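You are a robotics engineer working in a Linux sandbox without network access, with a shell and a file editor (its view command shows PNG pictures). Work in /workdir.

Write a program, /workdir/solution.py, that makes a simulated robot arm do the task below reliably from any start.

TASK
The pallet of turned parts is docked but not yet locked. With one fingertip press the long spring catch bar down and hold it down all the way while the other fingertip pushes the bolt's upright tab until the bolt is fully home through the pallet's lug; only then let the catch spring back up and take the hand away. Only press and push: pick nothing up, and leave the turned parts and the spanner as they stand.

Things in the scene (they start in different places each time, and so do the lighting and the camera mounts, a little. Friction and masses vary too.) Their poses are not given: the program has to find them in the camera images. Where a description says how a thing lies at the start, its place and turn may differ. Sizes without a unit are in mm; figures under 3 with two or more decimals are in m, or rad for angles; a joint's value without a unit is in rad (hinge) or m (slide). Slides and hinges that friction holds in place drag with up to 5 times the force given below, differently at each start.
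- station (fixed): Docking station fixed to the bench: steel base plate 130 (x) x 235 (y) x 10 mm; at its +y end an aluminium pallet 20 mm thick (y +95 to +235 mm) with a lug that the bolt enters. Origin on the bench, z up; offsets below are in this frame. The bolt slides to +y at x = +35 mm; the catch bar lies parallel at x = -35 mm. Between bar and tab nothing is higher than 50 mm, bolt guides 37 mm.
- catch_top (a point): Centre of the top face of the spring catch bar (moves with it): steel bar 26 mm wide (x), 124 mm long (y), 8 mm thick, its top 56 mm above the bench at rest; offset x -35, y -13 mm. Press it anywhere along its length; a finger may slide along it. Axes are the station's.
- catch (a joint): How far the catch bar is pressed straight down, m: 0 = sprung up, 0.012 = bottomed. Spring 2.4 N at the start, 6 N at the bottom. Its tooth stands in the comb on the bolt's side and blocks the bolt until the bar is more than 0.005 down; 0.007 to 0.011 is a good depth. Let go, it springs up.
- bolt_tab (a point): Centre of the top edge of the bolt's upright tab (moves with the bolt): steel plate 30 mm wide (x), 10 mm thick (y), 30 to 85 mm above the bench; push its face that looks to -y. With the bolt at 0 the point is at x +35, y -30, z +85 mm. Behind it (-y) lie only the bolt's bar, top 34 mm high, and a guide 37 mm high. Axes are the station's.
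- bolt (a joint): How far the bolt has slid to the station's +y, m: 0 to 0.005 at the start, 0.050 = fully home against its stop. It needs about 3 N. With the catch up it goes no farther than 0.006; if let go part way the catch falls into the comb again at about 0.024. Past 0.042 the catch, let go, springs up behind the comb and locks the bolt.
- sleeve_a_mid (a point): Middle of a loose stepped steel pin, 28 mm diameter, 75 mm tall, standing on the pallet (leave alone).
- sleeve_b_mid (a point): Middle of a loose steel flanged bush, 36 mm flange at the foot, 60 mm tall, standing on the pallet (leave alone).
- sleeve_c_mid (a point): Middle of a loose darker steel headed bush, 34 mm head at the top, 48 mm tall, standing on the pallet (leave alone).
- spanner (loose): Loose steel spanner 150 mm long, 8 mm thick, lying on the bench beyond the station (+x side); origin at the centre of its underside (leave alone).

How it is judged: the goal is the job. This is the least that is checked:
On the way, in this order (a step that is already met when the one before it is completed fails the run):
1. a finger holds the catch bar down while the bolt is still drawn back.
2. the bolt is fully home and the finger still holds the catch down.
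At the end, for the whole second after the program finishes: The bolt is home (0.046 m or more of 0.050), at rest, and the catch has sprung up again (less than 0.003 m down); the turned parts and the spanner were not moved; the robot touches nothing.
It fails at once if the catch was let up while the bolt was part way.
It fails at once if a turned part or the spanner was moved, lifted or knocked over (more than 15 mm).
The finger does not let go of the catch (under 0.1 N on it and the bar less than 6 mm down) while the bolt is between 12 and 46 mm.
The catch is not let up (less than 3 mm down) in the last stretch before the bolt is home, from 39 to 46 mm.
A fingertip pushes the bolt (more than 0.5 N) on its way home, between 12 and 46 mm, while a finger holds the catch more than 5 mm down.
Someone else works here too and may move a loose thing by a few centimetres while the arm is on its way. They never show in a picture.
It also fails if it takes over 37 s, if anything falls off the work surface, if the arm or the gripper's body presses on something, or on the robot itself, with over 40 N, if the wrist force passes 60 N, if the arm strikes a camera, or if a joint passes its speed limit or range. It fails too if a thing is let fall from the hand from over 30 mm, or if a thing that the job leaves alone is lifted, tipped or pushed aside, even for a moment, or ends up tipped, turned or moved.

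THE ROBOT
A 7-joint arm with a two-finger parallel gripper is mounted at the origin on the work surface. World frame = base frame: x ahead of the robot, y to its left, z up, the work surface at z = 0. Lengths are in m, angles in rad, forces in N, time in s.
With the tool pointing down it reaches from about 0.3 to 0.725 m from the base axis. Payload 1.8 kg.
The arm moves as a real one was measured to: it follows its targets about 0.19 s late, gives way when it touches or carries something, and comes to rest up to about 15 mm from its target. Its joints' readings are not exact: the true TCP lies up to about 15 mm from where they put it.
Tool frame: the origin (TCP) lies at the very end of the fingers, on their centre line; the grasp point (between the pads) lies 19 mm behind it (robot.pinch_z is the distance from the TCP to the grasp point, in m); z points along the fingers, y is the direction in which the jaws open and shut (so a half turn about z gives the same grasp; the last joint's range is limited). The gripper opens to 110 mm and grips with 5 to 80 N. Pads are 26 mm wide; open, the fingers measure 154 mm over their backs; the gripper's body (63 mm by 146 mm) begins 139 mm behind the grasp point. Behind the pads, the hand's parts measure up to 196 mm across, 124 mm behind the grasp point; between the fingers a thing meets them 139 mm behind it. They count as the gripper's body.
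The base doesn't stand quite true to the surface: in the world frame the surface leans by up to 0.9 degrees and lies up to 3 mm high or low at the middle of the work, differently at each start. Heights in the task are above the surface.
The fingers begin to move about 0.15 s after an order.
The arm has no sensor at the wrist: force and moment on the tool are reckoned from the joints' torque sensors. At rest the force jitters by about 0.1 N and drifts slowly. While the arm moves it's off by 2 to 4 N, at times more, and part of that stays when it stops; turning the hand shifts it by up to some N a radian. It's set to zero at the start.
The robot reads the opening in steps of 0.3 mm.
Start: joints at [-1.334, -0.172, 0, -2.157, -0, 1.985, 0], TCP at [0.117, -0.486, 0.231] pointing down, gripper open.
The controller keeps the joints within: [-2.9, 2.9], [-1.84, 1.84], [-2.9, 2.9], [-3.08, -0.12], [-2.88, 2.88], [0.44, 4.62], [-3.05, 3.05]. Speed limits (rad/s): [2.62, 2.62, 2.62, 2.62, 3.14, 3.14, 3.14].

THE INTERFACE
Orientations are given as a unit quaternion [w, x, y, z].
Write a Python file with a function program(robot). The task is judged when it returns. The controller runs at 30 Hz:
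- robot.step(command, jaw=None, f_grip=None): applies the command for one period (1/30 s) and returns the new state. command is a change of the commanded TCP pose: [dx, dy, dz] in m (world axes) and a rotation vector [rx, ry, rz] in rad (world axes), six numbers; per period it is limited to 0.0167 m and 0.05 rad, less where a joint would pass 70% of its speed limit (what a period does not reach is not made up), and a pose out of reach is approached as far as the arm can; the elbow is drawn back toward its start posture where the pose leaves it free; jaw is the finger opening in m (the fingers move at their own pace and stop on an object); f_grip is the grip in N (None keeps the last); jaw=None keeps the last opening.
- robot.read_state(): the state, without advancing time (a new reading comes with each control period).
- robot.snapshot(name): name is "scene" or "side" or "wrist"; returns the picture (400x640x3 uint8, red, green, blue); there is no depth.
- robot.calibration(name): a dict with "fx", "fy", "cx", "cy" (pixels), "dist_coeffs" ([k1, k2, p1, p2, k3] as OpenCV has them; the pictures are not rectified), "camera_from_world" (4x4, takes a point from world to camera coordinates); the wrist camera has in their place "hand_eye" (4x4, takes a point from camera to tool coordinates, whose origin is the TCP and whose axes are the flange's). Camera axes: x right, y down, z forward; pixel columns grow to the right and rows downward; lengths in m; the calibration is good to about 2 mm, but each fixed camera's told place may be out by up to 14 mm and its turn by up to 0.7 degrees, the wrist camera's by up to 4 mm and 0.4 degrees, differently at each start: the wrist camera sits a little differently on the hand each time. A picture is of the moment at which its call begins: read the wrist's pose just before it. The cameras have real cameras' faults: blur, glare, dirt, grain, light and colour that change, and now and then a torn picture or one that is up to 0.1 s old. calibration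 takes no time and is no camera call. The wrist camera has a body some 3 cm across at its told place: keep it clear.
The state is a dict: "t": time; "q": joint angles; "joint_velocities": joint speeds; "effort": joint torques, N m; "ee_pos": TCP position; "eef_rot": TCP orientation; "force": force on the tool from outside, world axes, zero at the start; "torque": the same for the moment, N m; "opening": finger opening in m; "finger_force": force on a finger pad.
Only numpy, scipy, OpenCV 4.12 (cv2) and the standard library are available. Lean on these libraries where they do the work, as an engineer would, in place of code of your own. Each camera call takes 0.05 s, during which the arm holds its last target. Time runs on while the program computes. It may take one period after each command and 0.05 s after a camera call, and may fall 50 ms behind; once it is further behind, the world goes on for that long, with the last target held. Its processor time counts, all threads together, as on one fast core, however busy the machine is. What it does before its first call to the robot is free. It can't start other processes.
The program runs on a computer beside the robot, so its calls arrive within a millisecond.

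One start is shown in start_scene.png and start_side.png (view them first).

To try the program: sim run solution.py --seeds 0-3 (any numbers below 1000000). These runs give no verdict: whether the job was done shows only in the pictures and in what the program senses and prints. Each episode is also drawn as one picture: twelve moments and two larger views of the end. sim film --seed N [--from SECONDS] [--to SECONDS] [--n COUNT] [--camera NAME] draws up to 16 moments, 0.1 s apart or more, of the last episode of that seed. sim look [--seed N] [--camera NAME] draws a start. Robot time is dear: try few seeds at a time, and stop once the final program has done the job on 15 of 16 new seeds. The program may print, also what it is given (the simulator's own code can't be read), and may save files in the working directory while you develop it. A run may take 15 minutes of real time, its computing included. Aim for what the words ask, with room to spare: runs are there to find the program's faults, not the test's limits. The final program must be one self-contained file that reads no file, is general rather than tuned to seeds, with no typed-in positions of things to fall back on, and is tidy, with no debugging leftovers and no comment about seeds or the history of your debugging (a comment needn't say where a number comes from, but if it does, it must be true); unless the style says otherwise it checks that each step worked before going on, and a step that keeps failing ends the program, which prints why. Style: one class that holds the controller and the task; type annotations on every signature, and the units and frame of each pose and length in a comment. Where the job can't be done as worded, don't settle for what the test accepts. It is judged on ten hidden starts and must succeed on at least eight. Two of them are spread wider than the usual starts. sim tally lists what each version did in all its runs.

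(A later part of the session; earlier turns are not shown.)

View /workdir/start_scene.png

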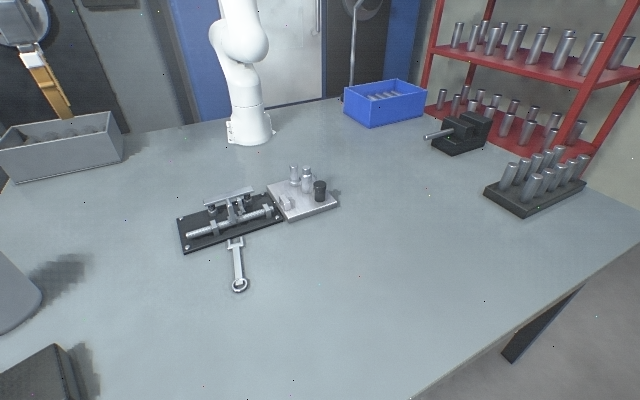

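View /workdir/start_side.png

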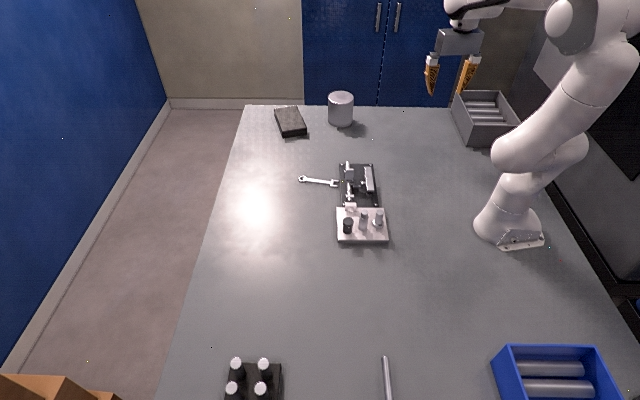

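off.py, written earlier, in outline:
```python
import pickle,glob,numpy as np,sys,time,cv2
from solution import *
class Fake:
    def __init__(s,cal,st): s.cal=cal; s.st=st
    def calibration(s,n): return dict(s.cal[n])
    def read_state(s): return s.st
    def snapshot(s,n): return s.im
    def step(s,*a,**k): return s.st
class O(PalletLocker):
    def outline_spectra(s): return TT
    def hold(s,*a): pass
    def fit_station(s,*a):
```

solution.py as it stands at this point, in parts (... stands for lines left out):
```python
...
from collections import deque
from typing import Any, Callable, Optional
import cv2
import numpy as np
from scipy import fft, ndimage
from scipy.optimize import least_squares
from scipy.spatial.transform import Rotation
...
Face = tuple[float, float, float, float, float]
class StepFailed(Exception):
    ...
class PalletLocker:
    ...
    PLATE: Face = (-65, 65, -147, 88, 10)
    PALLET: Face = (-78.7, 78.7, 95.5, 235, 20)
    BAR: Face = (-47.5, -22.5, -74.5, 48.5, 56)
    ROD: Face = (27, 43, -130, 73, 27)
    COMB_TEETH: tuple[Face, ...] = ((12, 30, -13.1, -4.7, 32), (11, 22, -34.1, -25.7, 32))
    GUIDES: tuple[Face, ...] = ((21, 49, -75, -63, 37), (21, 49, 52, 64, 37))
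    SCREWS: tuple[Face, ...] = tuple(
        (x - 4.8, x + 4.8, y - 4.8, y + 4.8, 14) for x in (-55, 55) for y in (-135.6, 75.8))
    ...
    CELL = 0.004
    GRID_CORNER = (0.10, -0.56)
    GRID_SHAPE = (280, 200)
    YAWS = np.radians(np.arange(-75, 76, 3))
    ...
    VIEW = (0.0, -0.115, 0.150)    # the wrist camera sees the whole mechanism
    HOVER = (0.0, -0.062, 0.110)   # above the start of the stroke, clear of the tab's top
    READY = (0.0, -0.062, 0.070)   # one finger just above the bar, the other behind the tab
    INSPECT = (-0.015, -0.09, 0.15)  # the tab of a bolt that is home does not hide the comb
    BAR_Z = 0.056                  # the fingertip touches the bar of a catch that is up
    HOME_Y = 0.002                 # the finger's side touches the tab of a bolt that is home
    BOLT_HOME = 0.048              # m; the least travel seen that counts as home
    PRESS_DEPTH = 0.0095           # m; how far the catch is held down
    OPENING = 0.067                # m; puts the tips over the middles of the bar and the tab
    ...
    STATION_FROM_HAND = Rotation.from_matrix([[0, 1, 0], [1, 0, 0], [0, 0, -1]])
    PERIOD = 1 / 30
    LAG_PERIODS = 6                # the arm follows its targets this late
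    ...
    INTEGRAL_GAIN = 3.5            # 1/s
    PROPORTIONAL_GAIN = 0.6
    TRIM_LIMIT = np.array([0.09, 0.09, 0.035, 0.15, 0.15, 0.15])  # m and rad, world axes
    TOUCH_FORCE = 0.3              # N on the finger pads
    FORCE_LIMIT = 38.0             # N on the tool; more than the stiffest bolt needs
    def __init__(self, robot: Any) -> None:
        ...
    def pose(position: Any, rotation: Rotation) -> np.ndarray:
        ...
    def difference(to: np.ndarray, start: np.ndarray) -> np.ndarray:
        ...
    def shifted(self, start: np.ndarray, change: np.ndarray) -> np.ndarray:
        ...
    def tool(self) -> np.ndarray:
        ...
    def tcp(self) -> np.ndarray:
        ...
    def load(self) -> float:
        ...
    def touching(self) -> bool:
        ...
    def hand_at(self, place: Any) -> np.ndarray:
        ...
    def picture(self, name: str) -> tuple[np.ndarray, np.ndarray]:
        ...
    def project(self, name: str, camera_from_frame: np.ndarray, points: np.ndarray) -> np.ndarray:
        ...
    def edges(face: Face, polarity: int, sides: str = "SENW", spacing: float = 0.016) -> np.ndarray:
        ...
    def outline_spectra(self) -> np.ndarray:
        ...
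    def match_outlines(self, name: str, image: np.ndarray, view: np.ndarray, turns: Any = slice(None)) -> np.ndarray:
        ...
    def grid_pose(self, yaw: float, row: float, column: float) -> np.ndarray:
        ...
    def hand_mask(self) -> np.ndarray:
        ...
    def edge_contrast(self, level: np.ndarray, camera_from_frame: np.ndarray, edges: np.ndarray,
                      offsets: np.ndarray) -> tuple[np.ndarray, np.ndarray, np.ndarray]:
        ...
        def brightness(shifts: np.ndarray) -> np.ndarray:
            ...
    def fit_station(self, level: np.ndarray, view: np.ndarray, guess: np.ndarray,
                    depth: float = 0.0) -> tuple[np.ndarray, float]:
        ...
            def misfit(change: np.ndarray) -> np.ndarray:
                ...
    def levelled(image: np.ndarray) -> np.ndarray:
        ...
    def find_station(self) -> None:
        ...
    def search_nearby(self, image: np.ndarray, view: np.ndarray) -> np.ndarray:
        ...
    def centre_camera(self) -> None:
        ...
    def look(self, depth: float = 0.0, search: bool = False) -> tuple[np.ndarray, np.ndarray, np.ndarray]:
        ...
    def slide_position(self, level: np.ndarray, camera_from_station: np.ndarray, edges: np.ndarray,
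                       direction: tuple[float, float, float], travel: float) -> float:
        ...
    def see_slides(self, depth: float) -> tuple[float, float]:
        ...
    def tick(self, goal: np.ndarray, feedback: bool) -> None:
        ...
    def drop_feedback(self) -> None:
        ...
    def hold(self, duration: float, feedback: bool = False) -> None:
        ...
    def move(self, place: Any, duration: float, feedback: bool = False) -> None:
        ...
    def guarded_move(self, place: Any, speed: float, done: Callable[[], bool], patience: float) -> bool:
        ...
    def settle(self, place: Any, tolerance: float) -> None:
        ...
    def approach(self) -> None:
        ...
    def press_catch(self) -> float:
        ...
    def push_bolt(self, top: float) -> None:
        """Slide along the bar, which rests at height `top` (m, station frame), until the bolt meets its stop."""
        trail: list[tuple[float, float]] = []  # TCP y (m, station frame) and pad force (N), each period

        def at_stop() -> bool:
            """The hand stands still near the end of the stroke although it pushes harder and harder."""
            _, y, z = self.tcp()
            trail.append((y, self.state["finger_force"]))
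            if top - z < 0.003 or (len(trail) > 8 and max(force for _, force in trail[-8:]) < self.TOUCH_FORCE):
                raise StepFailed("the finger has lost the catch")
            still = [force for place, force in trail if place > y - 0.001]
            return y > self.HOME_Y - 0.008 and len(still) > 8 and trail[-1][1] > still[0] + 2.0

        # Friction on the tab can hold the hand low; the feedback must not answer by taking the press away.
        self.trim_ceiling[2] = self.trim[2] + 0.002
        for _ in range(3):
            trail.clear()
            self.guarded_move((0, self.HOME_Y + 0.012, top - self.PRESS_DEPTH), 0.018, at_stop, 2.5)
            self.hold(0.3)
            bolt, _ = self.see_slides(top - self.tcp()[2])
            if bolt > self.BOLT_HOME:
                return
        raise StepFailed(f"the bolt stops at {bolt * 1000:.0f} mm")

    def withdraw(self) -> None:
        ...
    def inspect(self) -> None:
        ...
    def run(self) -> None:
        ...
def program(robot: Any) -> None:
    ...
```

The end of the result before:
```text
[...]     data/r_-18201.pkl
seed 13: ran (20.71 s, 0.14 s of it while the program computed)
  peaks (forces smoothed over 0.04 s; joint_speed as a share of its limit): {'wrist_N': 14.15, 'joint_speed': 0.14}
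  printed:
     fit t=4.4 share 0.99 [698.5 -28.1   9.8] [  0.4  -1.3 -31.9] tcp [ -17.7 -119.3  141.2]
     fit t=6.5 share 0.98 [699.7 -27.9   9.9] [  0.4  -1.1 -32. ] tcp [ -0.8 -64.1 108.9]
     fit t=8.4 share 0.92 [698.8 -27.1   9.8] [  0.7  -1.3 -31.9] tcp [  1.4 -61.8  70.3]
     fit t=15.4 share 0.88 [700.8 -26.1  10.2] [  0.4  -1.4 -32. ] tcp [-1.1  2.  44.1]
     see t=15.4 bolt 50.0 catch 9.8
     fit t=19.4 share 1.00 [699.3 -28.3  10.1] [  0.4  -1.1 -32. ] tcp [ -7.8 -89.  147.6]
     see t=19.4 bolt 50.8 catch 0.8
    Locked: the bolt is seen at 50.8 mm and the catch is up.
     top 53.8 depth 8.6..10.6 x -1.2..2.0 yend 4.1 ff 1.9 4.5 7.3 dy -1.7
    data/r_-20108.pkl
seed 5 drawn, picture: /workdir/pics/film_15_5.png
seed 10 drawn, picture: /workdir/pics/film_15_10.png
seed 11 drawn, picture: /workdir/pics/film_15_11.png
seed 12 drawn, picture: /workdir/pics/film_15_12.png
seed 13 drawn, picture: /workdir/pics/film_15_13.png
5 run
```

```bash
cd /workdir; python3 - <<'E'
s=open('solution.py').read()
def rep(a,b):
    global s
    assert s.count(a)==1,(a,s.count(a)); s=s.replace(a,b)
rep("self.HOME_Y + 0.012","self.HOME_Y + 0.018")
rep('''pad force (N), each period
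''','''pad force (N), each period
        depths: list[float] = []               # how far the finger is below `top` (m), each period
''')
rep('''            if top - z < 0.003 or''','''            depths.append(top - z)
            if depths[-1] < 0.003 or''')
rep('''            bolt, _ = self.see_slides(top - self.tcp()[2])
            if bolt > self.BOLT_HOME:
''','''            bolt, _ = self.see_slides(depths[-1])
            if bolt > self.BOLT_HOME:
                print(f"Home: the bolt is seen at {bolt * 1000:.1f} mm; on the way the catch was held "
                      f"{min(depths) * 1000:.1f} to {max(depths) * 1000:.1f} mm down.")
''')
open('solution.py','w').write(s)
E
cat > stress.py <<'E'
from off import *
rng=np.random.default_rng(0)
def degrade(im,k):
    im=im.astype('f4')
    if k=='noise': im=im*.6+rng.normal(0,9,im.shape)
    if k=='blur': im=cv2.GaussianBlur(im,(0,0),1.5)
    if k=='glare':
        y,x=np.indices(im.shape[:2]); im=im+170*np.exp(-((x-330)**2+(y-150)**2)/2/70**2)[...,None]
    if k=='tear': im[130:]=np.roll(im[130:],9,1)
    return np.clip(im,0,255).astype('u1')
res={}
for f in sorted(glob.glob('data/r_*.pkl')):
    D,sh,r,o=load(f); W=[x for x in sh if x['n']=='wrist']
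    for k in('none','noise','blur','glare','tear'):
        sc=[]
        for x in sh[:2]:
            r.im=degrade(x['im'],k); sc.append(o.match_outlines(x['n'],*o.picture(x['n'])))
        ag=sum(ndimage.maximum_filter(s,size=(1,11,11)) for s in sc)/2; t,ro,co=np.argwhere(ag==ag.max()).mean(0)
        res.setdefault((k,'coarse'),[]).append((ag.max(),np.linalg.norm((o.grid_pose(0,ro,co)-W[-1]['station'])[:2,3])*1e3))
        for nm,x,se in(('view',W[1],True),('ready',W[3],False)):
            r.st=o.state=x['state']; o.station=x['station']; r.im=x['im']; S0=o.look(0,se)[0]; r.im=degrade(x['im'],k)
            try: S=o.look(0,se)[0]; e=np.linalg.norm(((S-S0)@[0,-.03,.05,1]))*1e3
            except StepFailed: e=-1
            res.setdefault((k,nm),[]).append((o.sh,e))
np.set_printoptions(precision=2)
for k,v in res.items(): v=np.array(v); print(k,'score',v[:,0],'err',v[:,1].round(1))
E
python3 stress.py; cat solution.py
```

```text
('none', 'coarse') score [0.62 0.56 0.65 0.6  0.68 0.73 0.7  0.64] err [ 2.3  9.8 16.8 18.6 13.6 21.4  5.9 24.7]
('none', 'view') score [0.95 1.   0.99 1.   0.89 0.97 0.93 0.91] err [0. 0. 0. 0. 0. 0. 0. 0.]
('none', 'ready') score [1.   1.   0.96 0.73 0.83 0.89 0.89 0.91] err [0. 0. 0. 0. 0. 0. 0. 0.]
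('noise', 'coarse') score [0.58 0.52 0.63 0.57 0.67 0.71 0.69 0.63] err [ 2.3  9.8 16.8 18.6 13.6 21.4  5.9 24.7]
('noise', 'view') score [0.95 1.   0.99 1.   0.85 0.97 0.88 0.93] err [0.  0.1 0.2 0.3 0.1 0.1 0.  0.2]
('noise', 'ready') score [1.   0.98 0.98 0.7  0.83 0.91 0.85 0.92] err [0.1 0.2 0.4 2.  0.2 0.4 0.2 0.1]
('blur', 'coarse') score [0.6  0.52 0.62 0.57 0.65 0.69 0.67 0.6 ] err [ 3.8  8.1 14.8 18.6 14.5 19.9  5.7 24.7]
('blur', 'view') score [0.9  0.96 0.93 0.98 0.81 0.89 0.78 0.82] err [1.3 0.5 0.6 0.2 1.2 0.2 2.3 0.7]
('blur', 'ready') score [0.91 0.87 0.91 0.81 0.83 0.93 0.83 0.83] err [0.4 0.7 1.4 0.7 0.9 2.3 0.2 0.7]
('glare', 'coarse') score [0.52 0.44 0.61 0.55 0.61 0.59 0.6  0.51] err [ 2.3  8.  16.8 17.6 11.8 21.4  5.7 24.7]
('glare', 'view') score [0.92 1.   0.99 0.98 0.86 0.79 0.85 0.93] err [0.3 0.5 0.6 0.3 0.2 0.1 1.1 1.1]
('glare', 'ready') score [0.92 0.98 0.94 0.83 0.87 0.89 0.85 0.89] err [0.3 0.1 0.4 0.8 0.1 0.7 0.3 0.5]
('tear', 'coarse') score [0.63 0.49 0.64 0.61 0.68 0.72 0.54 0.64] err [18.   8.2 27.7 32.8 20.9 34.1 17.  37.2]
('tear', 'view') score [0.5  0.54 0.7  0.63 0.68 0.55 0.63 0.66] err [-1.  -1.  12.3 11.1 12.  -1.   1.  12.5]
('tear', 'ready') score [0.66 0.7  0.59 0.59 0.59 0.48 0.59 0.64] err [ 9.9  9.5 -1.  -1.  -1.  -1.  -1.  12.6]
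"""Lock a docked pallet: one fingertip holds the catch bar down, the other pushes the bolt home.

Lengths are in m, angles in rad, forces in N and times in s unless a comment says otherwise.
Frames: "world" is the robot's base frame as the joint readings give it, "station" has its origin
on the bench with z up and the bolt sliding to +y, "tool" has its origin at the TCP.
A pose is a 4x4 matrix; a_from_b takes a point from frame b to frame a.
"""
from collections import deque
from typing import Any, Callable, Optional

import cv2
import numpy as np
from scipy import fft, ndimage
from scipy.optimize import least_squares
from scipy.spatial.transform import Rotation

# A level rectangle in the station frame, mm: (x0, x1, y0, y1, z).
Face = tuple[float, float, float, float, float]


class StepFailed(Exception):
    """A step of the job did not work; the message says why."""


class PalletLocker:
    """Finds the station, controls the arm and does the job."""

    # Top faces of the station's parts (station frame, mm), catch up and bolt at 0.
    PLATE: Face = (-65, 65, -147, 88, 10)
    PALLET: Face = (-78.7, 78.7, 95.5, 235, 20)
    BAR: Face = (-47.5, -22.5, -74.5, 48.5, 56)
    ROD: Face = (27, 43, -130, 73, 27)
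    COMB_TEETH: tuple[Face, ...] = ((12, 30, -13.1, -4.7, 32), (11, 22, -34.1, -25.7, 32))
    GUIDES: tuple[Face, ...] = ((21, 49, -75, -63, 37), (21, 49, 52, 64, 37))
    SCREWS: tuple[Face, ...] = tuple(
        (x - 4.8, x + 4.8, y - 4.8, y + 4.8, 14) for x in (-55, 55) for y in (-135.6, 75.8))

    # Search grid for the station: cell size and corner in m (world x, y), size in cells, turns in rad.
    CELL = 0.004
    GRID_CORNER = (0.10, -0.56)
    GRID_SHAPE = (280, 200)
    YAWS = np.radians(np.arange(-75, 76, 3))

    # The hand's places: TCP in the station frame, m.
    VIEW = (0.0, -0.115, 0.150)    # the wrist camera sees the whole mechanism
    HOVER = (0.0, -0.062, 0.110)   # above the start of the stroke, clear of the tab's top
    READY = (0.0, -0.062, 0.070)   # one finger just above the bar, the other behind the tab
    INSPECT = (-0.015, -0.09, 0.15)  # the tab of a bolt that is home does not hide the comb
    BAR_Z = 0.056                  # the fingertip touches the bar of a catch that is up
    HOME_Y = 0.002                 # the finger's side touches the tab of a bolt that is home
    BOLT_HOME = 0.048              # m; the least travel seen that counts as home
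    PRESS_DEPTH = 0.0095           # m; how far the catch is held down
    OPENING = 0.067                # m; puts the tips over the middles of the bar and the tab
    # The hand points down, jaws along the station's x, wrist camera toward the pallet.
    STATION_FROM_HAND = Rotation.from_matrix([[0, 1, 0], [1, 0, 0], [0, 0, -1]])

    PERIOD = 1 / 30
    LAG_PERIODS = 6                # the arm follows its targets this late
    # Feedback on the measured pose, against the joints' friction and the arm's give.
    INTEGRAL_GAIN = 3.5            # 1/s
    PROPORTIONAL_GAIN = 0.6
    TRIM_LIMIT = np.array([0.09, 0.09, 0.035, 0.15, 0.15, 0.15])  # m and rad, world axes

    TOUCH_FORCE = 0.3              # N on the finger pads
    FORCE_LIMIT = 38.0             # N on the tool; more than the stiffest bolt needs

    def __init__(self, robot: Any) -> None:
        self.templates = self.outline_spectra()
        self.robot = robot
        self.cameras = {name: robot.calibration(name) for name in ("scene", "side", "wrist")}
        self.state = robot.read_state()
        self.station = np.eye(4)   # world_from_station
        self.goal = self.tool()    # world_from_tool, where the hand should be
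        self.sent = self.goal      # world_from_tool, what the arm has been told
        self.trim = np.zeros(6)    # integrated error: m and rotation vector, world axes
        self.error = np.zeros(6)   # last following error, likewise
        self.trim_ceiling = self.TRIM_LIMIT.copy()
        self.past_goals = deque([self.goal] * self.LAG_PERIODS, maxlen=self.LAG_PERIODS)
        self.forces = deque([self.state["force"]], maxlen=4)  # N, world axes
        self.force_offset = np.zeros(3)                       # N, world axes

    # ---------------------------------------------------------------- geometry

    @staticmethod
    def pose(position: Any, rotation: Rotation) -> np.ndarray:
        """Pose from a position (m) and a rotation, both in the same frame."""
        matrix = np.eye(4)
        matrix[:3, :3] = rotation.as_matrix()
        matrix[:3, 3] = position
        return matrix

    @staticmethod
    def difference(to: np.ndarray, start: np.ndarray) -> np.ndarray:
        """Shift (m) and rotation vector (rad), world axes, from one world pose to another."""
        turn = Rotation.from_matrix(to[:3, :3] @ start[:3, :3].T)
        return np.r_[to[:3, 3] - start[:3, 3], turn.as_rotvec()]

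    def shifted(self, start: np.ndarray, change: np.ndarray) -> np.ndarray:
        """A world pose after a shift (m) and a rotation vector (rad), world axes."""
        turn = Rotation.from_rotvec(change[3:]) * Rotation.from_matrix(start[:3, :3])
        return self.pose(start[:3, 3] + change[:3], turn)

    def tool(self) -> np.ndarray:
        """Measured world_from_tool."""
        return self.pose(self.state["ee_pos"], Rotation.from_quat(self.state["eef_rot"], scalar_first=True))

    def tcp(self) -> np.ndarray:
        """Measured TCP position, m, station frame."""
        return self.station[:3, :3].T @ (self.state["ee_pos"] - self.station[:3, 3])

    def load(self) -> float:
        """Size of the smoothed force on the tool, N."""
        return float(np.linalg.norm(np.mean(self.forces, axis=0) - self.force_offset))

    def touching(self) -> bool:
        """Whether a finger pad feels anything."""
        return self.state["finger_force"] > self.TOUCH_FORCE

    def hand_at(self, place: Any) -> np.ndarray:
        """world_from_tool of the working hand with its TCP at a place (m, station frame)."""
        return self.station @ self.pose(place, self.STATION_FROM_HAND)

    # ------------------------------------------------------------------ vision

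    def picture(self, name: str) -> tuple[np.ndarray, np.ndarray]:
        """An RGB picture and the camera_from_world at which it was taken."""
        self.state = self.robot.read_state()
        camera = self.cameras[name]
        view = np.linalg.inv(self.tool() @ camera["hand_eye"]) if name == "wrist" else camera["camera_from_world"]
        return self.robot.snapshot(name).astype(np.float32), view

    def project(self, name: str, camera_from_frame: np.ndarray, points: np.ndarray) -> np.ndarray:
        """Pixels (column, row) of points (m) given in some frame."""
        camera = self.cameras[name]
        seen = points @ camera_from_frame[:3, :3].T + camera_from_frame[:3, 3]
        rays = seen[..., :2] / np.maximum(seen[..., 2:], 1e-3)
        if np.any(camera["dist_coeffs"]):
            rays = cv2.projectPoints(seen.reshape(-1, 3), np.zeros(3), np.zeros(3), np.eye(3),
                                     np.asarray(camera["dist_coeffs"]))[0].reshape(rays.shape)
        return rays * (camera["fx"], camera["fy"]) + (camera["cx"], camera["cy"])

    @staticmethod
    def edges(face: Face, polarity: int, sides: str = "SENW", spacing: float = 0.016) -> np.ndarray:
        """A face's sides (S is -y, E is +x) cut into pieces about `spacing` m long, anticlockwise.

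        Each row is start and end (m, station frame) and the polarity: +1 if the face is brighter
        than what lies around it, -1 if darker, 0 if it may be either.
        """
        x0, x1, y0, y1, z = np.array(face) / 1000
        corners = np.array([[x0, y0, z], [x1, y0, z], [x1, y1, z], [x0, y1, z], [x0, y0, z]])
        rows = []
        for side, start, end in zip("SENW", corners, corners[1:]):
            if side in sides:
                length = np.linalg.norm(end - start)
                inset = (end - start) * 0.003 / length
                cuts = np.linspace(start + inset, end - inset, max(1, round(length / spacing)) + 1)
                rows += [np.r_[a, b, polarity] for a, b in zip(cuts, cuts[1:])]
        return np.array(rows)

    def outline_spectra(self) -> np.ndarray:
        """Fourier transforms of the station's main outlines, by turn and face, on the search grid.

        An edge is stored as its unit normal squared (a complex number), which drops its polarity.
        """
        faces = (self.PLATE, self.PALLET, self.BAR, self.ROD)
        outlines = [self.edges(face, 0, spacing=self.CELL / 2) for face in faces]
        count = sum(map(len, outlines))
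        drawn = np.zeros((len(self.YAWS), len(faces), *self.GRID_SHAPE), np.complex64)
        for layers, yaw in zip(drawn, self.YAWS):
            for layer, rows in zip(layers, outlines):
                start, end = ((rows[:, i] + 1j * rows[:, i + 1]) * np.exp(1j * yaw) / self.CELL for i in (0, 3))
                middle = np.round((start + end) / 2)
                normal = 1j * (end - start) / np.abs(end - start)
                np.add.at(layer, (middle.imag.astype(int), middle.real.astype(int)), normal ** 2 / count)
        return np.conj(fft.fft2(drawn))

    def match_outlines(self, name: str, image: np.ndarray, view: np.ndarray, turns: Any = slice(None)) -> np.ndarray:
        """How well (-1 to 1) the station's outlines match a picture, by turn, y cell and x cell."""
        level = cv2.GaussianBlur(np.log(cv2.cvtColor(image, cv2.COLOR_RGB2GRAY) + 20), (0, 0), 0.7)
        y, x = np.indices(self.GRID_SHAPE) * self.CELL
        normals = []
        for face in (self.PLATE, self.PALLET, self.BAR, self.ROD):
            plane = np.dstack([x + self.GRID_CORNER[0], y + self.GRID_CORNER[1], np.full_like(x, face[4] / 1000)])
            pixels = self.project(name, view, plane).astype(np.float32)
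            above = cv2.remap(level, pixels, None, cv2.INTER_LINEAR, borderMode=cv2.BORDER_REPLICATE)
            slope = (cv2.Sobel(above, -1, 1, 0) + 1j * cv2.Sobel(above, -1, 0, 1)) / 8
            normals.append(slope ** 2 / (np.abs(slope) ** 2 + 0.03 ** 2))
        spectra = fft.fft2(np.array(normals, np.complex64))
        return fft.ifft2(np.einsum("kjyx,jyx->kyx", self.templates[turns], spectra)).real

    def grid_pose(self, yaw: float, row: float, column: float) -> np.ndarray:
        """world_from_station for a turn (rad) and a cell of the search grid."""
        x, y = np.array(self.GRID_CORNER) + self.CELL * np.array([column, row])
        return self.pose((x, y, 0), Rotation.from_euler("z", yaw))

    def hand_mask(self) -> np.ndarray:
        """Pixels of the wrist picture that the fingers and the gripper's body may cover."""
        camera_from_tool = np.linalg.inv(self.cameras["wrist"]["hand_eye"])
        mask = np.zeros((400, 640), np.uint8)
        profile = ((0, 0), (0.015, -0.04), (0.03, -0.12), (0, -0.12))  # m: out from the pad, tool z
        for side in (-1, 1):
            finger = np.array([(x, side * (self.state["opening"] / 2 + out), z)
                               for x in (-0.013, 0.013) for out, z in profile])
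            outline = cv2.convexHull(self.project("wrist", camera_from_tool, finger).astype(np.int32))
            cv2.fillConvexPoly(mask, outline, 1)
        mask[330:] = 1
        return cv2.dilate(mask, np.ones((13, 13), np.uint8))

    def edge_contrast(self, level: np.ndarray, camera_from_frame: np.ndarray, edges: np.ndarray,
                      offsets: np.ndarray) -> tuple[np.ndarray, np.ndarray, np.ndarray]:
        """Contrast across each edge at offsets (pixels) along its inward normal in the wrist picture.

        Returns the contrasts, the normals and the pixels sampled along each edge.
        """
        start, end = (self.project("wrist", camera_from_frame, edges[:, i:i + 3]) for i in (0, 3))
        along = (end - start) / np.linalg.norm(end - start, axis=1, keepdims=True)
        normals = np.c_[along[:, 1], -along[:, 0]]
        pixels = np.linspace(start, end, 9, axis=1)

        def brightness(shifts: np.ndarray) -> np.ndarray:
            spots = pixels[:, :, None] + normals[:, None, None] * shifts[:, None]
            values = cv2.remap(level, spots.reshape(len(edges), -1, 2).astype(np.float32), None, cv2.INTER_CUBIC)
            return values.reshape(spots.shape[:3]).mean(axis=1)

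        rise = brightness(offsets + 0.5) - brightness(offsets - 0.5)
        return np.where(edges[:, 6:] == 0, np.abs(rise), rise * edges[:, 6:]), normals, pixels

    def fit_station(self, level: np.ndarray, view: np.ndarray, guess: np.ndarray,
                    depth: float = 0.0) -> tuple[np.ndarray, float]:
        """Fit the station's edges, with the catch `depth` m down, to a wrist picture.

        Returns world_from_station and the share of the edges in sight that fit to a pixel.
        """
        bar = (*self.BAR[:4], self.BAR[4] - 1000 * depth)
        edges = np.vstack([self.edges(self.PLATE, -1, "SEW", 0.03), self.edges(self.PALLET, 0, "SEW", 0.03),
                           self.edges(bar, 1, "EW"), self.edges(bar, 1, "SN", 0.008)]
                          + [self.edges(face, 1) for face in self.GUIDES + self.SCREWS])
        middles = (edges[:, :3] + edges[:, 3:6]) / 2
        mask = self.hand_mask()
        station = guess
        for reach in (7, 5, 3, 2):  # pixels
            offsets = np.arange(-reach, reach + 0.1, 0.25)
            contrast, normals, pixels = self.edge_contrast(level, view @ station, edges, offsets)
            in_sight = ~cv2.remap(mask, pixels.astype(np.float32), None, cv2.INTER_NEAREST, borderValue=1).any(axis=1)
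            best = offsets[contrast.argmax(axis=1)]
            found = in_sight & (np.abs(best) < reach) & (contrast.max(axis=1) > 0.2)
            if found.sum() < 15:
                return guess, 0.0
            seen = self.project("wrist", view @ station, middles) + normals * best[:, None]

            def misfit(change: np.ndarray) -> np.ndarray:
                """Distances to the edges seen (pixels), then the station's lean, which must be small."""
                trial = self.shifted(station, change)
                gaps = ((self.project("wrist", view @ trial, middles) - seen) * normals).sum(axis=1)
                return np.r_[gaps[found], trial[:2, 2] / 0.04]

            result = least_squares(misfit, np.zeros(6), loss="cauchy", f_scale=reach / 4,
                                   x_scale=[0.001] * 3 + [0.01] * 3, ftol=1e-4)
            station = self.shifted(station, result.x)
        return station, float((np.abs(result.fun[:-2]) < 1).sum() / in_sight.sum())

    @staticmethod
    def levelled(image: np.ndarray) -> np.ndarray:
        """An RGB picture in grey, with its grain smoothed and its highlights compressed."""
        return cv2.GaussianBlur(np.sqrt(cv2.cvtColor(image, cv2.COLOR_RGB2GRAY) + 10), (0, 0), 0.6)

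    def find_station(self) -> None:
        """Find the station roughly, where the two fixed cameras agree."""
        for _ in range(3):
            # Each match is spread over the cameras' calibration error before the two are added.
            scores = [self.match_outlines(name, *self.picture(name)) for name in ("scene", "side")]
            agreed = sum(ndimage.maximum_filter(score, size=(1, 11, 11)) for score in scores) / 2
            if agreed.max() > 0.4:
                turn, row, column = np.argwhere(agreed == agreed.max()).mean(axis=0)
                self.station = self.grid_pose(self.YAWS[round(turn)], row, column)
                return
        raise StepFailed("the fixed cameras do not show the station")

    def search_nearby(self, image: np.ndarray, view: np.ndarray) -> np.ndarray:
        """world_from_station that best matches a wrist picture, within 50 mm and 0.15 rad of the estimate."""
        turns = np.abs(self.YAWS - np.arctan2(self.station[1, 0], self.station[0, 0])) < 0.15
        score = self.match_outlines("wrist", image, view, turns)
        y, x = np.indices(self.GRID_SHAPE) * self.CELL
        far = np.hypot(x + self.GRID_CORNER[0] - self.station[0, 3], y + self.GRID_CORNER[1] - self.station[1, 3]) > 0.05
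        score[:, far] = -1
        turn, row, column = np.unravel_index(score.argmax(), score.shape)
        return self.grid_pose(self.YAWS[turns][turn], row, column)

    def centre_camera(self) -> None:
        """Correct the wrist camera's sideways place on the hand from where it sees the orange fingertips."""
        camera = self.cameras["wrist"]
        half = self.state["opening"] / 2
        tips = np.array([[0.007, half, 0, -0.007, half, 0, 1], [-0.007, -half, 0, 0.007, -half, 0, 1]])  # tool frame
        offsets = np.arange(-8, 8.1, 0.25)
        for _ in range(3):
            red, green, blue = cv2.split(cv2.GaussianBlur(self.picture("wrist")[0], (0, 0), 0.7))
            orange = (red - blue) / np.sqrt(red + green + blue + 30)
            camera_from_tool = np.linalg.inv(camera["hand_eye"])
            contrast = self.edge_contrast(orange, camera_from_tool, tips, offsets)[0]
            right, left = offsets[contrast.argmax(axis=1)]  # pixels, each into its own finger
            if abs(right + left) < 4 and max(abs(right), abs(left)) < 8:
                correction = np.eye(4)
                correction[1, 3] = (left - right) / 2 * camera_from_tool[2, 3] / camera["fx"]
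                self.cameras["wrist"] = {**camera, "hand_eye": correction @ camera["hand_eye"]}
                return
        print("The fingertips are not clear in the wrist picture; the camera's told place is used.")

    def look(self, depth: float = 0.0, search: bool = False) -> tuple[np.ndarray, np.ndarray, np.ndarray]:
        """Measure the station with the wrist camera, which cancels the arm's own errors.

        `depth` is how far down the catch is (m). Returns world_from_station, the levelled
        picture and its camera_from_station.
        """
        for attempt in range(4):
            image, view = self.picture("wrist")
            level = self.levelled(image)
            guess = self.search_nearby(image, view) if search or attempt else self.station
            station, share = self.fit_station(level, view, guess, depth)
            if share > 0.6:
                return station, level, view @ station
            self.hold(0.2)
        raise StepFailed(f"the wrist picture does not fit the station ({share:.0%} of its edges)")

    def slide_position(self, level: np.ndarray, camera_from_station: np.ndarray, edges: np.ndarray,
                       direction: tuple[float, float, float], travel: float) -> float:
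        """How far (m) a sliding part's edges have moved along a direction (station frame) in a wrist picture."""
        positions = np.arange(-0.005, travel + 0.005, 0.00025)
        moved = edges + positions[:, None, None] * np.r_[direction, direction, 0]
        contrast = self.edge_contrast(level, camera_from_station, moved.reshape(-1, 7), np.zeros(1))[0]
        score = np.tanh(contrast.reshape(len(positions), -1) / 2).sum(axis=1)
        return float(positions[score.argmax()])

    def see_slides(self, depth: float) -> tuple[float, float]:
        """The bolt's travel and the catch's depth (m) as the wrist camera sees them; `depth` is the one expected."""
        _, level, view = self.look(depth)
        bolt = np.vstack([self.edges(tooth, 1, "SN", 0.004) for tooth in self.COMB_TEETH])
        return (self.slide_position(level, view, bolt, (0, 1, 0), 0.050),
                self.slide_position(level, view, self.edges(self.BAR, 1), (0, 0, -1), 0.012))

    # ------------------------------------------------------------------ motion

    def tick(self, goal: np.ndarray, feedback: bool) -> None:
        """One control period toward a world_from_tool; without feedback the last correction is kept."""
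        if feedback:
            self.error = self.difference(self.past_goals[0], self.tool())
            self.trim = np.clip(self.trim + self.INTEGRAL_GAIN * self.PERIOD * self.error,
                                -self.TRIM_LIMIT, self.trim_ceiling)
        target = self.shifted(goal, self.trim + self.PROPORTIONAL_GAIN * self.error)
        self.state = self.robot.step(self.difference(target, self.sent), jaw=self.OPENING)
        self.goal, self.sent = goal, target
        self.past_goals.append(goal)
        self.forces.append(self.state["force"])

    def drop_feedback(self) -> None:
        """Take what the arm has been told as the goal, so that the next move ends without corrections."""
        self.goal, self.trim, self.error = self.sent, np.zeros(6), np.zeros(6)

    def hold(self, duration: float, feedback: bool = False) -> None:
        """Keep the present goal for a time (s)."""
        for _ in range(round(duration / self.PERIOD)):
            self.tick(self.goal, feedback)

    def move(self, place: Any, duration: float, feedback: bool = False) -> None:
        """Move smoothly in a straight line to a place (m, station frame) in a time (s)."""
        start, change = self.goal, self.difference(self.hand_at(place), self.goal)
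        # The last joint's range allows the large turn from the start posture only anticlockwise.
        if change[5] < -np.pi / 2:
            change[3:] *= 1 - 2 * np.pi / np.linalg.norm(change[3:])
        for u in np.linspace(0, 1, round(duration / self.PERIOD) + 1)[1:]:
            self.tick(self.shifted(start, change * u * u * (3 - 2 * u)), feedback)

    def guarded_move(self, place: Any, speed: float, done: Callable[[], bool], patience: float) -> bool:
        """Head for a place (m, station frame) at `speed` m/s until `done` holds.

        Returns False if it still does not hold `patience` s after the goal has got there.
        """
        start, change = self.goal, self.difference(self.hand_at(place), self.goal)
        duration = max(np.linalg.norm(change[:3]) / speed, self.PERIOD)
        for time in np.arange(self.PERIOD, duration + patience, self.PERIOD):
            self.tick(self.shifted(start, change * min(time / duration, 1)), True)
            if self.load() > self.FORCE_LIMIT:
                raise StepFailed(f"the hand is blocked at {np.round(self.tcp(), 3)} m in the station's frame")
            if done():
                return True
        return False

    def settle(self, place: Any, tolerance: float) -> None:
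        """Bring the TCP to rest within `tolerance` m of a nearby place (m, station frame)."""
        self.guarded_move(place, 0.03, lambda: np.linalg.norm(self.tcp() - place) < tolerance, 1.5)
        self.hold(0.3)
        miss = np.linalg.norm(self.tcp() - place)
        if miss > 0.007:
            raise StepFailed(f"the hand stays {miss * 1000:.0f} mm from its place")

    # -------------------------------------------------------------------- task

    def approach(self) -> None:
        """Bring one finger over the bar and the other behind the tab, looking again at each stage."""
        self.move(self.VIEW, 3.6)
        self.hold(0.5)
        self.force_offset = np.mean(self.forces, axis=0)
        self.centre_camera()
        self.station = self.look(search=True)[0]
        for place, tolerance in ((self.HOVER, 0.003), (self.READY, 0.002)):
            self.move(place, 1.2, feedback=place is self.READY)
            self.hold(0.25)
            self.settle(place, tolerance)
            self.station = self.look()[0]
        if self.touching():
            raise StepFailed("a finger touches something above the catch bar")
        self.force_offset = np.mean(self.forces, axis=0)

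    def press_catch(self) -> float:
        """Feel for the bar and press it down; returns its height at rest as felt (m, station frame)."""
        x, y, _ = self.READY
        if not self.guarded_move((x, y, self.BAR_Z - 0.010), 0.012, self.touching, 0.5):
            raise StepFailed("the finger does not find the catch bar")
        top = float(self.tcp()[2])
        if abs(top - self.BAR_Z) > 0.009:
            raise StepFailed(f"the finger touches something {top * 1000:.0f} mm high, which is not the catch bar")
        pressed = self.guarded_move((x, y, top - self.PRESS_DEPTH), 0.012,
                                    lambda: top - self.tcp()[2] > self.PRESS_DEPTH - 0.001, 2.0)
        if not (pressed and self.touching()):
            raise StepFailed("the catch does not go down")
        return top

    def push_bolt(self, top: float) -> None:
        """Slide along the bar, which rests at height `top` (m, station frame), until the bolt meets its stop."""
        trail: list[tuple[float, float]] = []  # TCP y (m, station frame) and pad force (N), each period
        depths: list[float] = []               # how far the finger is below `top` (m), each period

        def at_stop() -> bool:
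            """The hand stands still near the end of the stroke although it pushes harder and harder."""
            _, y, z = self.tcp()
            trail.append((y, self.state["finger_force"]))
            depths.append(top - z)
            if depths[-1] < 0.003 or (len(trail) > 8 and max(force for _, force in trail[-8:]) < self.TOUCH_FORCE):
                raise StepFailed("the finger has lost the catch")
            still = [force for place, force in trail if place > y - 0.001]
            return y > self.HOME_Y - 0.008 and len(still) > 8 and trail[-1][1] > still[0] + 2.0

        # Friction on the tab can hold the hand low; the feedback must not answer by taking the press away.
        self.trim_ceiling[2] = self.trim[2] + 0.002
        for _ in range(3):
            trail.clear()
            self.guarded_move((0, self.HOME_Y + 0.018, top - self.PRESS_DEPTH), 0.018, at_stop, 2.5)
            self.hold(0.3)
            bolt, _ = self.see_slides(depths[-1])
            if bolt > self.BOLT_HOME:
                print(f"Home: the bolt is seen at {bolt * 1000:.1f} mm; on the way the catch was held "
                      f"{min(depths) * 1000:.1f} to {max(depths) * 1000:.1f} mm down.")
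                return
        raise StepFailed(f"the bolt stops at {bolt * 1000:.0f} mm")

    def withdraw(self) -> None:
        """Ease off the tab with the catch still down, then let the catch up and lift the hand clear."""
        y = max(self.tcp()[1] - 0.012, self.READY[1])
        self.drop_feedback()
        x, _, z = np.linalg.solve(self.station, self.goal)[:3, 3]
        self.move((x, y, z), 0.8)
        self.move((0, y, 0.125), 1.4)

    def inspect(self) -> None:
        """Check from above that the bolt is home, the catch is up and the hand is free."""
        self.move(self.INSPECT, 1.2)
        self.hold(0.5)
        for _ in range(3):
            bolt, catch = self.see_slides(0.0)
            if bolt > self.BOLT_HOME and catch < 0.005 and not self.touching():
                print(f"Locked: the bolt is seen at {bolt * 1000:.1f} mm and the catch is up.")
                return
        raise StepFailed(f"the bolt is seen at {bolt * 1000:.0f} mm and the catch {catch * 1000:.0f} mm down")

    def run(self) -> None:
        """Do the job; if a step fails, say why and stop with the hand clear of the station."""
        try:
            self.find_station()
            self.approach()
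            self.push_bolt(self.press_catch())
            self.withdraw()
            self.inspect()
        except StepFailed as failure:
            print(f"Stopped: {failure}.")
            if self.tcp()[2] < self.HOVER[2]:
                self.withdraw()
                self.hold(0.5)


def program(robot: Any) -> None:
    """Entry point."""
    PalletLocker(robot).run()
```

```bash
cd /workdir; python3 - <<'E'
s=open('solution.py').read()
def rep(a,b):
    global s
    assert s.count(a)==1,(a,s.count(a)); s=s.replace(a,b)
rep(", Callable, Optional",", Callable")
rep('''        """An RGB picture and the camera_from_world at which it was taken."""
        self.state = self.robot.read_state()
''','''        """An RGB picture and its camera_from_world: the median of three frames, which outvotes a torn one."""
        first = self.robot.snapshot(name)
        self.state = self.robot.read_state()
        frames = [first, self.robot.snapshot(name), self.robot.snapshot(name)]
''')
rep("return self.robot.snapshot(name).astype(np.float32), view","return np.median(frames, axis=0).astype(np.float32), view")
rep("def hold(self, duration: float, feedback: bool = False)","def hold(self, duration: float)")
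rep("self.tick(self.goal, feedback)","self.tick(self.goal, False)")
rep("agreed.max() > 0.4:","agreed.max() > 0.36:")
rep('''        for place, tolerance in ((self.HOVER, 0.003), (self.READY, 0.002)):
            self.move(place, 1.2, feedback=place is self.READY)
''','''        for place, tolerance, feedback in ((self.HOVER, 0.003, False), (self.READY, 0.002, True)):
            self.move(place, 1.2, feedback)
''')
rep('''        far = np.hypot(x + self.GRID_CORNER[0] - self.station[0, 3], y + self.GRID_CORNER[1] - self.station[1, 3]) > 0.05
        score[:, far] = -1
''','''        centre = self.station[:2, 3] - self.GRID_CORNER
        score[:, np.hypot(x - centre[0], y - centre[1]) > 0.05] = -1
''')
rep("    INSPECT = (-0.015, -0.09, 0.15)  # the tab of a bolt that is home does not hide the comb","    CHECK = (-0.015, -0.09, 0.15)  # the tab of a bolt that is home does not hide the comb")
rep("self.INSPECT","self.CHECK")
rep("        self.trim_ceiling = self.TRIM_LIMIT.copy()\n","        self.trim_ceiling = self.TRIM_LIMIT.copy()  # the trim's upper bound, likewise\n")
rep("maxlen=self.LAG_PERIODS)\n","maxlen=self.LAG_PERIODS)  # world_from_tool\n")
open('solution.py','w').write(s)
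E
sim run solution.py --seeds 100-107
```

```text
seed 100: ran (21.65 s, 0.22 s of it while the program computed)
  peaks (forces smoothed over 0.04 s; joint_speed as a share of its limit): {'wrist_N': 14.76, 'joint_speed': 0.18}
  printed:
    Home: the bolt is seen at 49.8 mm; on the way the catch was held 8.6 to 10.2 mm down.
    Locked: the bolt is seen at 50.5 mm and the catch is up.
seed 101: ran (21.55 s, 0.18 s of it while the program computed)
  peaks (forces smoothed over 0.04 s; joint_speed as a share of its limit): {'wrist_N': 15.13, 'joint_speed': 0.28}
  printed:
    Home: the bolt is seen at 50.0 mm; on the way the catch was held 8.5 to 11.8 mm down.
    Locked: the bolt is seen at 50.3 mm and the catch is up.
seed 102: ran (21.02 s, 0.29 s of it while the program computed)
  peaks (forces smoothed over 0.04 s; joint_speed as a share of its limit): {'wrist_N': 17.92, 'joint_speed': 0.16}
  printed:
    Home: the bolt is seen at 49.5 mm; on the way the catch was held 8.6 to 10.8 mm down.
    Locked: the bolt is seen at 50.5 mm and the catch is up.
seed 103: ran (21.28 s, 0.25 s of it while the program computed)
  peaks (forces smoothed over 0.04 s; joint_speed as a share of its limit): {'wrist_N': 12.66, 'joint_speed': 0.25}
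  printed:
    Home: the bolt is seen at 49.8 mm; on the way the catch was held 8.6 to 11.4 mm down.
    Locked: the bolt is seen at 50.5 mm and the catch is up.
seed 104: ran (21.82 s, 0.48 s of it while the program computed)
  peaks (forces smoothed over 0.04 s; joint_speed as a share of its limit): {'wrist_N': 13.28, 'joint_speed': 0.16}
  printed:
    Home: the bolt is seen at 49.5 mm; on the way the catch was held 8.5 to 10.7 mm down.
    Locked: the bolt is seen at 50.5 mm and the catch is up.
seed 105: ran (21.56 s, 0.49 s of it while the program computed)
  peaks (forces smoothed over 0.04 s; joint_speed as a share of its limit): {'wrist_N': 16.63, 'joint_speed': 0.24}
  printed:
    Home: the bolt is seen at 50.3 mm; on the way the catch was held 8.7 to 11.2 mm down.
    Locked: the bolt is seen at 50.8 mm and the catch is up.
seed 106: ran (21.92 s, 0.38 s of it while the program computed)
  peaks (forces smoothed over 0.04 s; joint_speed as a share of its limit): {'wrist_N': 16.48, 'joint_speed': 0.27}
  printed:
    Home: the bolt is seen at 49.5 mm; on the way the catch was held 8.4 to 11.7 mm down.
    Locked: the bolt is seen at 50.5 mm and the catch is up.
seed 107: ran (21.47 s, 0.28 s of it while the program computed)
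  peaks (forces smoothed over 0.04 s; joint_speed as a share of its limit): {'wrist_N': 15.72, 'joint_speed': 0.29}
  printed:
    Home: the bolt is seen at 49.8 mm; on the way the catch was held 8.5 to 12.0 mm down.
    Locked: the bolt is seen at 50.5 mm and the catch is up.
seed 100 drawn, picture: /workdir/pics/film_23_100.png
seed 101 drawn, picture: /workdir/pics/film_23_101.png
seed 102 drawn, picture: /workdir/pics/film_23_102.png
seed 103 drawn, picture: /workdir/pics/film_23_103.png
seed 104 drawn, picture: /workdir/pics/film_23_104.png
seed 105 drawn, picture: /workdir/pics/film_23_105.png
seed 106 drawn, picture: /workdir/pics/film_23_106.png
seed 107 drawn, picture: /workdir/pics/film_23_107.png
8 run
```

```bash
cd /workdir; sim run solution.py --seeds 108-115; sim tally
```

View /workdir/pics/film_23_107.png

```text
seed 108: ran (21.62 s, 0.12 s of it while the program computed)
  peaks (forces smoothed over 0.04 s; joint_speed as a share of its limit): {'wrist_N': 18.75, 'joint_speed': 0.24}
  printed:
    Home: the bolt is seen at 50.0 mm; on the way the catch was held 8.6 to 11.7 mm down.
    Locked: the bolt is seen at 50.8 mm and the catch is up.
seed 109: ran (21.28 s, 0.15 s of it while the program computed)
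  peaks (forces smoothed over 0.04 s; joint_speed as a share of its limit): {'wrist_N': 13.82, 'joint_speed': 0.25}
  printed:
    Home: the bolt is seen at 50.0 mm; on the way the catch was held 8.6 to 11.5 mm down.
    Locked: the bolt is seen at 50.5 mm and the catch is up.
seed 110: ran (21.65 s, 0.18 s of it while the program computed)
  peaks (forces smoothed over 0.04 s; joint_speed as a share of its limit): {'wrist_N': 21.39, 'joint_speed': 0.24}
  printed:
    Home: the bolt is seen at 49.5 mm; on the way the catch was held 8.5 to 11.3 mm down.
    Locked: the bolt is seen at 50.0 mm and the catch is up.
seed 111: ran (22.07 s, 0.24 s of it while the program computed)
  peaks (forces smoothed over 0.04 s; joint_speed as a share of its limit): {'wrist_N': 25.11, 'joint_speed': 0.23}
  printed:
    Home: the bolt is seen at 49.8 mm; on the way the catch was held 8.6 to 11.4 mm down.
    Locked: the bolt is seen at 50.5 mm and the catch is up.
seed 112: ran (21.26 s, 0.23 s of it while the program computed)
  peaks (forces smoothed over 0.04 s; joint_speed as a share of its limit): {'wrist_N': 13.71, 'joint_speed': 0.18}
  printed:
    Home: the bolt is seen at 50.0 mm; on the way the catch was held 8.6 to 10.4 mm down.
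    Locked: the bolt is seen at 50.8 mm and the catch is up.
seed 113: ran (20.83 s, 0.27 s of it while the program computed)
  peaks (forces smoothed over 0.04 s; joint_speed as a share of its limit): {'wrist_N': 16.17, 'joint_speed': 0.27}
  printed:
    Home: the bolt is seen at 50.0 mm; on the way the catch was held 8.6 to 11.4 mm down.
    Locked: the bolt is seen at 50.5 mm and the catch is up.
seed 114: ran (21.15 s, 0.18 s of it while the program computed)
  peaks (forces smoothed over 0.04 s; joint_speed as a share of its limit): {'wrist_N': 14.24, 'joint_speed': 0.22}
  printed:
    Home: the bolt is seen at 50.0 mm; on the way the catch was held 8.6 to 10.2 mm down.
    Locked: the bolt is seen at 50.5 mm and the catch is up.
seed 115: ran (20.97 s, 0.23 s of it while the program computed)
  peaks (forces smoothed over 0.04 s; joint_speed as a share of its limit): {'wrist_N': 12.81, 'joint_speed': 0.21}
  printed:
    Home: the bolt is seen at 50.3 mm; on the way the catch was held 8.6 to 9.6 mm down.
    Locked: the bolt is seen at 50.5 mm and the catch is up.
seed 108 drawn, picture: /workdir/pics/film_31_108.png
seed 109 drawn, picture: /workdir/pics/film_31_109.png
seed 110 drawn, picture: /workdir/pics/film_31_110.png
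seed 111 drawn, picture: /workdir/pics/film_31_111.png
seed 112 drawn, picture: /workdir/pics/film_31_112.png
seed 113 drawn, picture: /workdir/pics/film_31_113.png
seed 114 drawn, picture: /workdir/pics/film_31_114.png
seed 115 drawn, picture: /workdir/pics/film_31_115.png
8 run
version 1, probe.py: 1 runs, on seeds 2; peak wrist force 1 N, highest fall 0 mm, largest shift of a thing to be left alone 0 mm
version 2, probe2.py: 5 runs, on seeds 1,4-5,7-8; peak wrist force 1 N, highest fall 0 mm, largest shift of a thing to be left alone 0 mm
version 3, dev.py: 1 runs, on seeds 4; peak wrist force 21 N, highest fall 0 mm, largest shift of a thing to be left alone 0 mm
version 4, dev.py: 3 runs, on seeds 1,5,9; peak wrist force 18 N, highest fall 0 mm, largest shift of a thing to be left alone 0 mm
version 5, dev.py: 5 runs, on seeds 5,10-13; peak wrist force 21 N, highest fall 0 mm, largest shift of a thing to be left alone 0 mm
version 6, solution.py as it stands: 16 runs, on seeds 100-115; peak wrist force 25 N, highest fall 0 mm, largest shift of a thing to be left alone 0 mm
```

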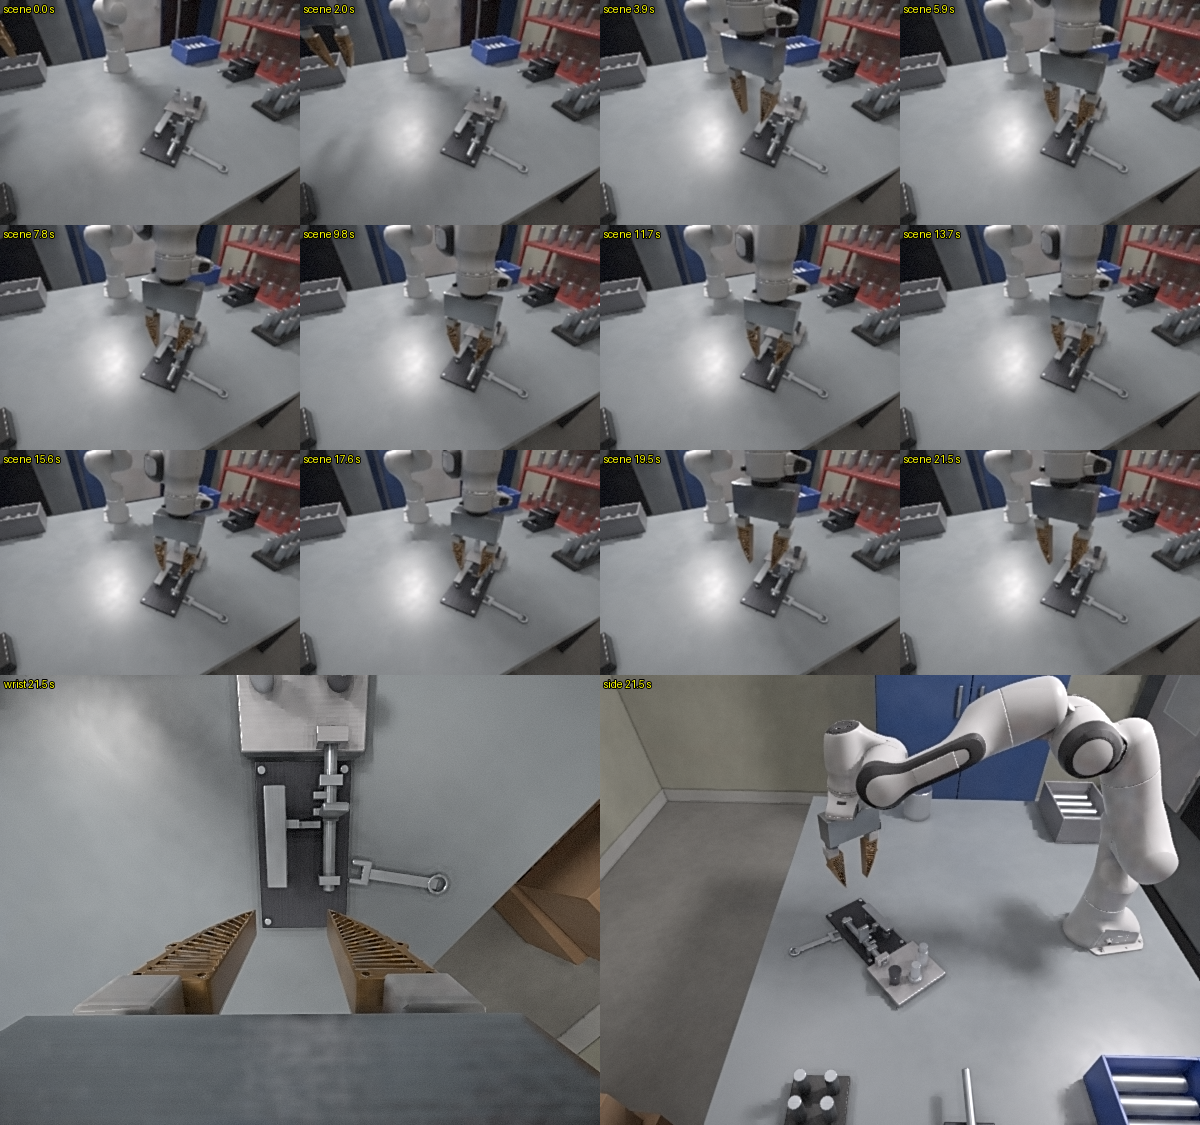

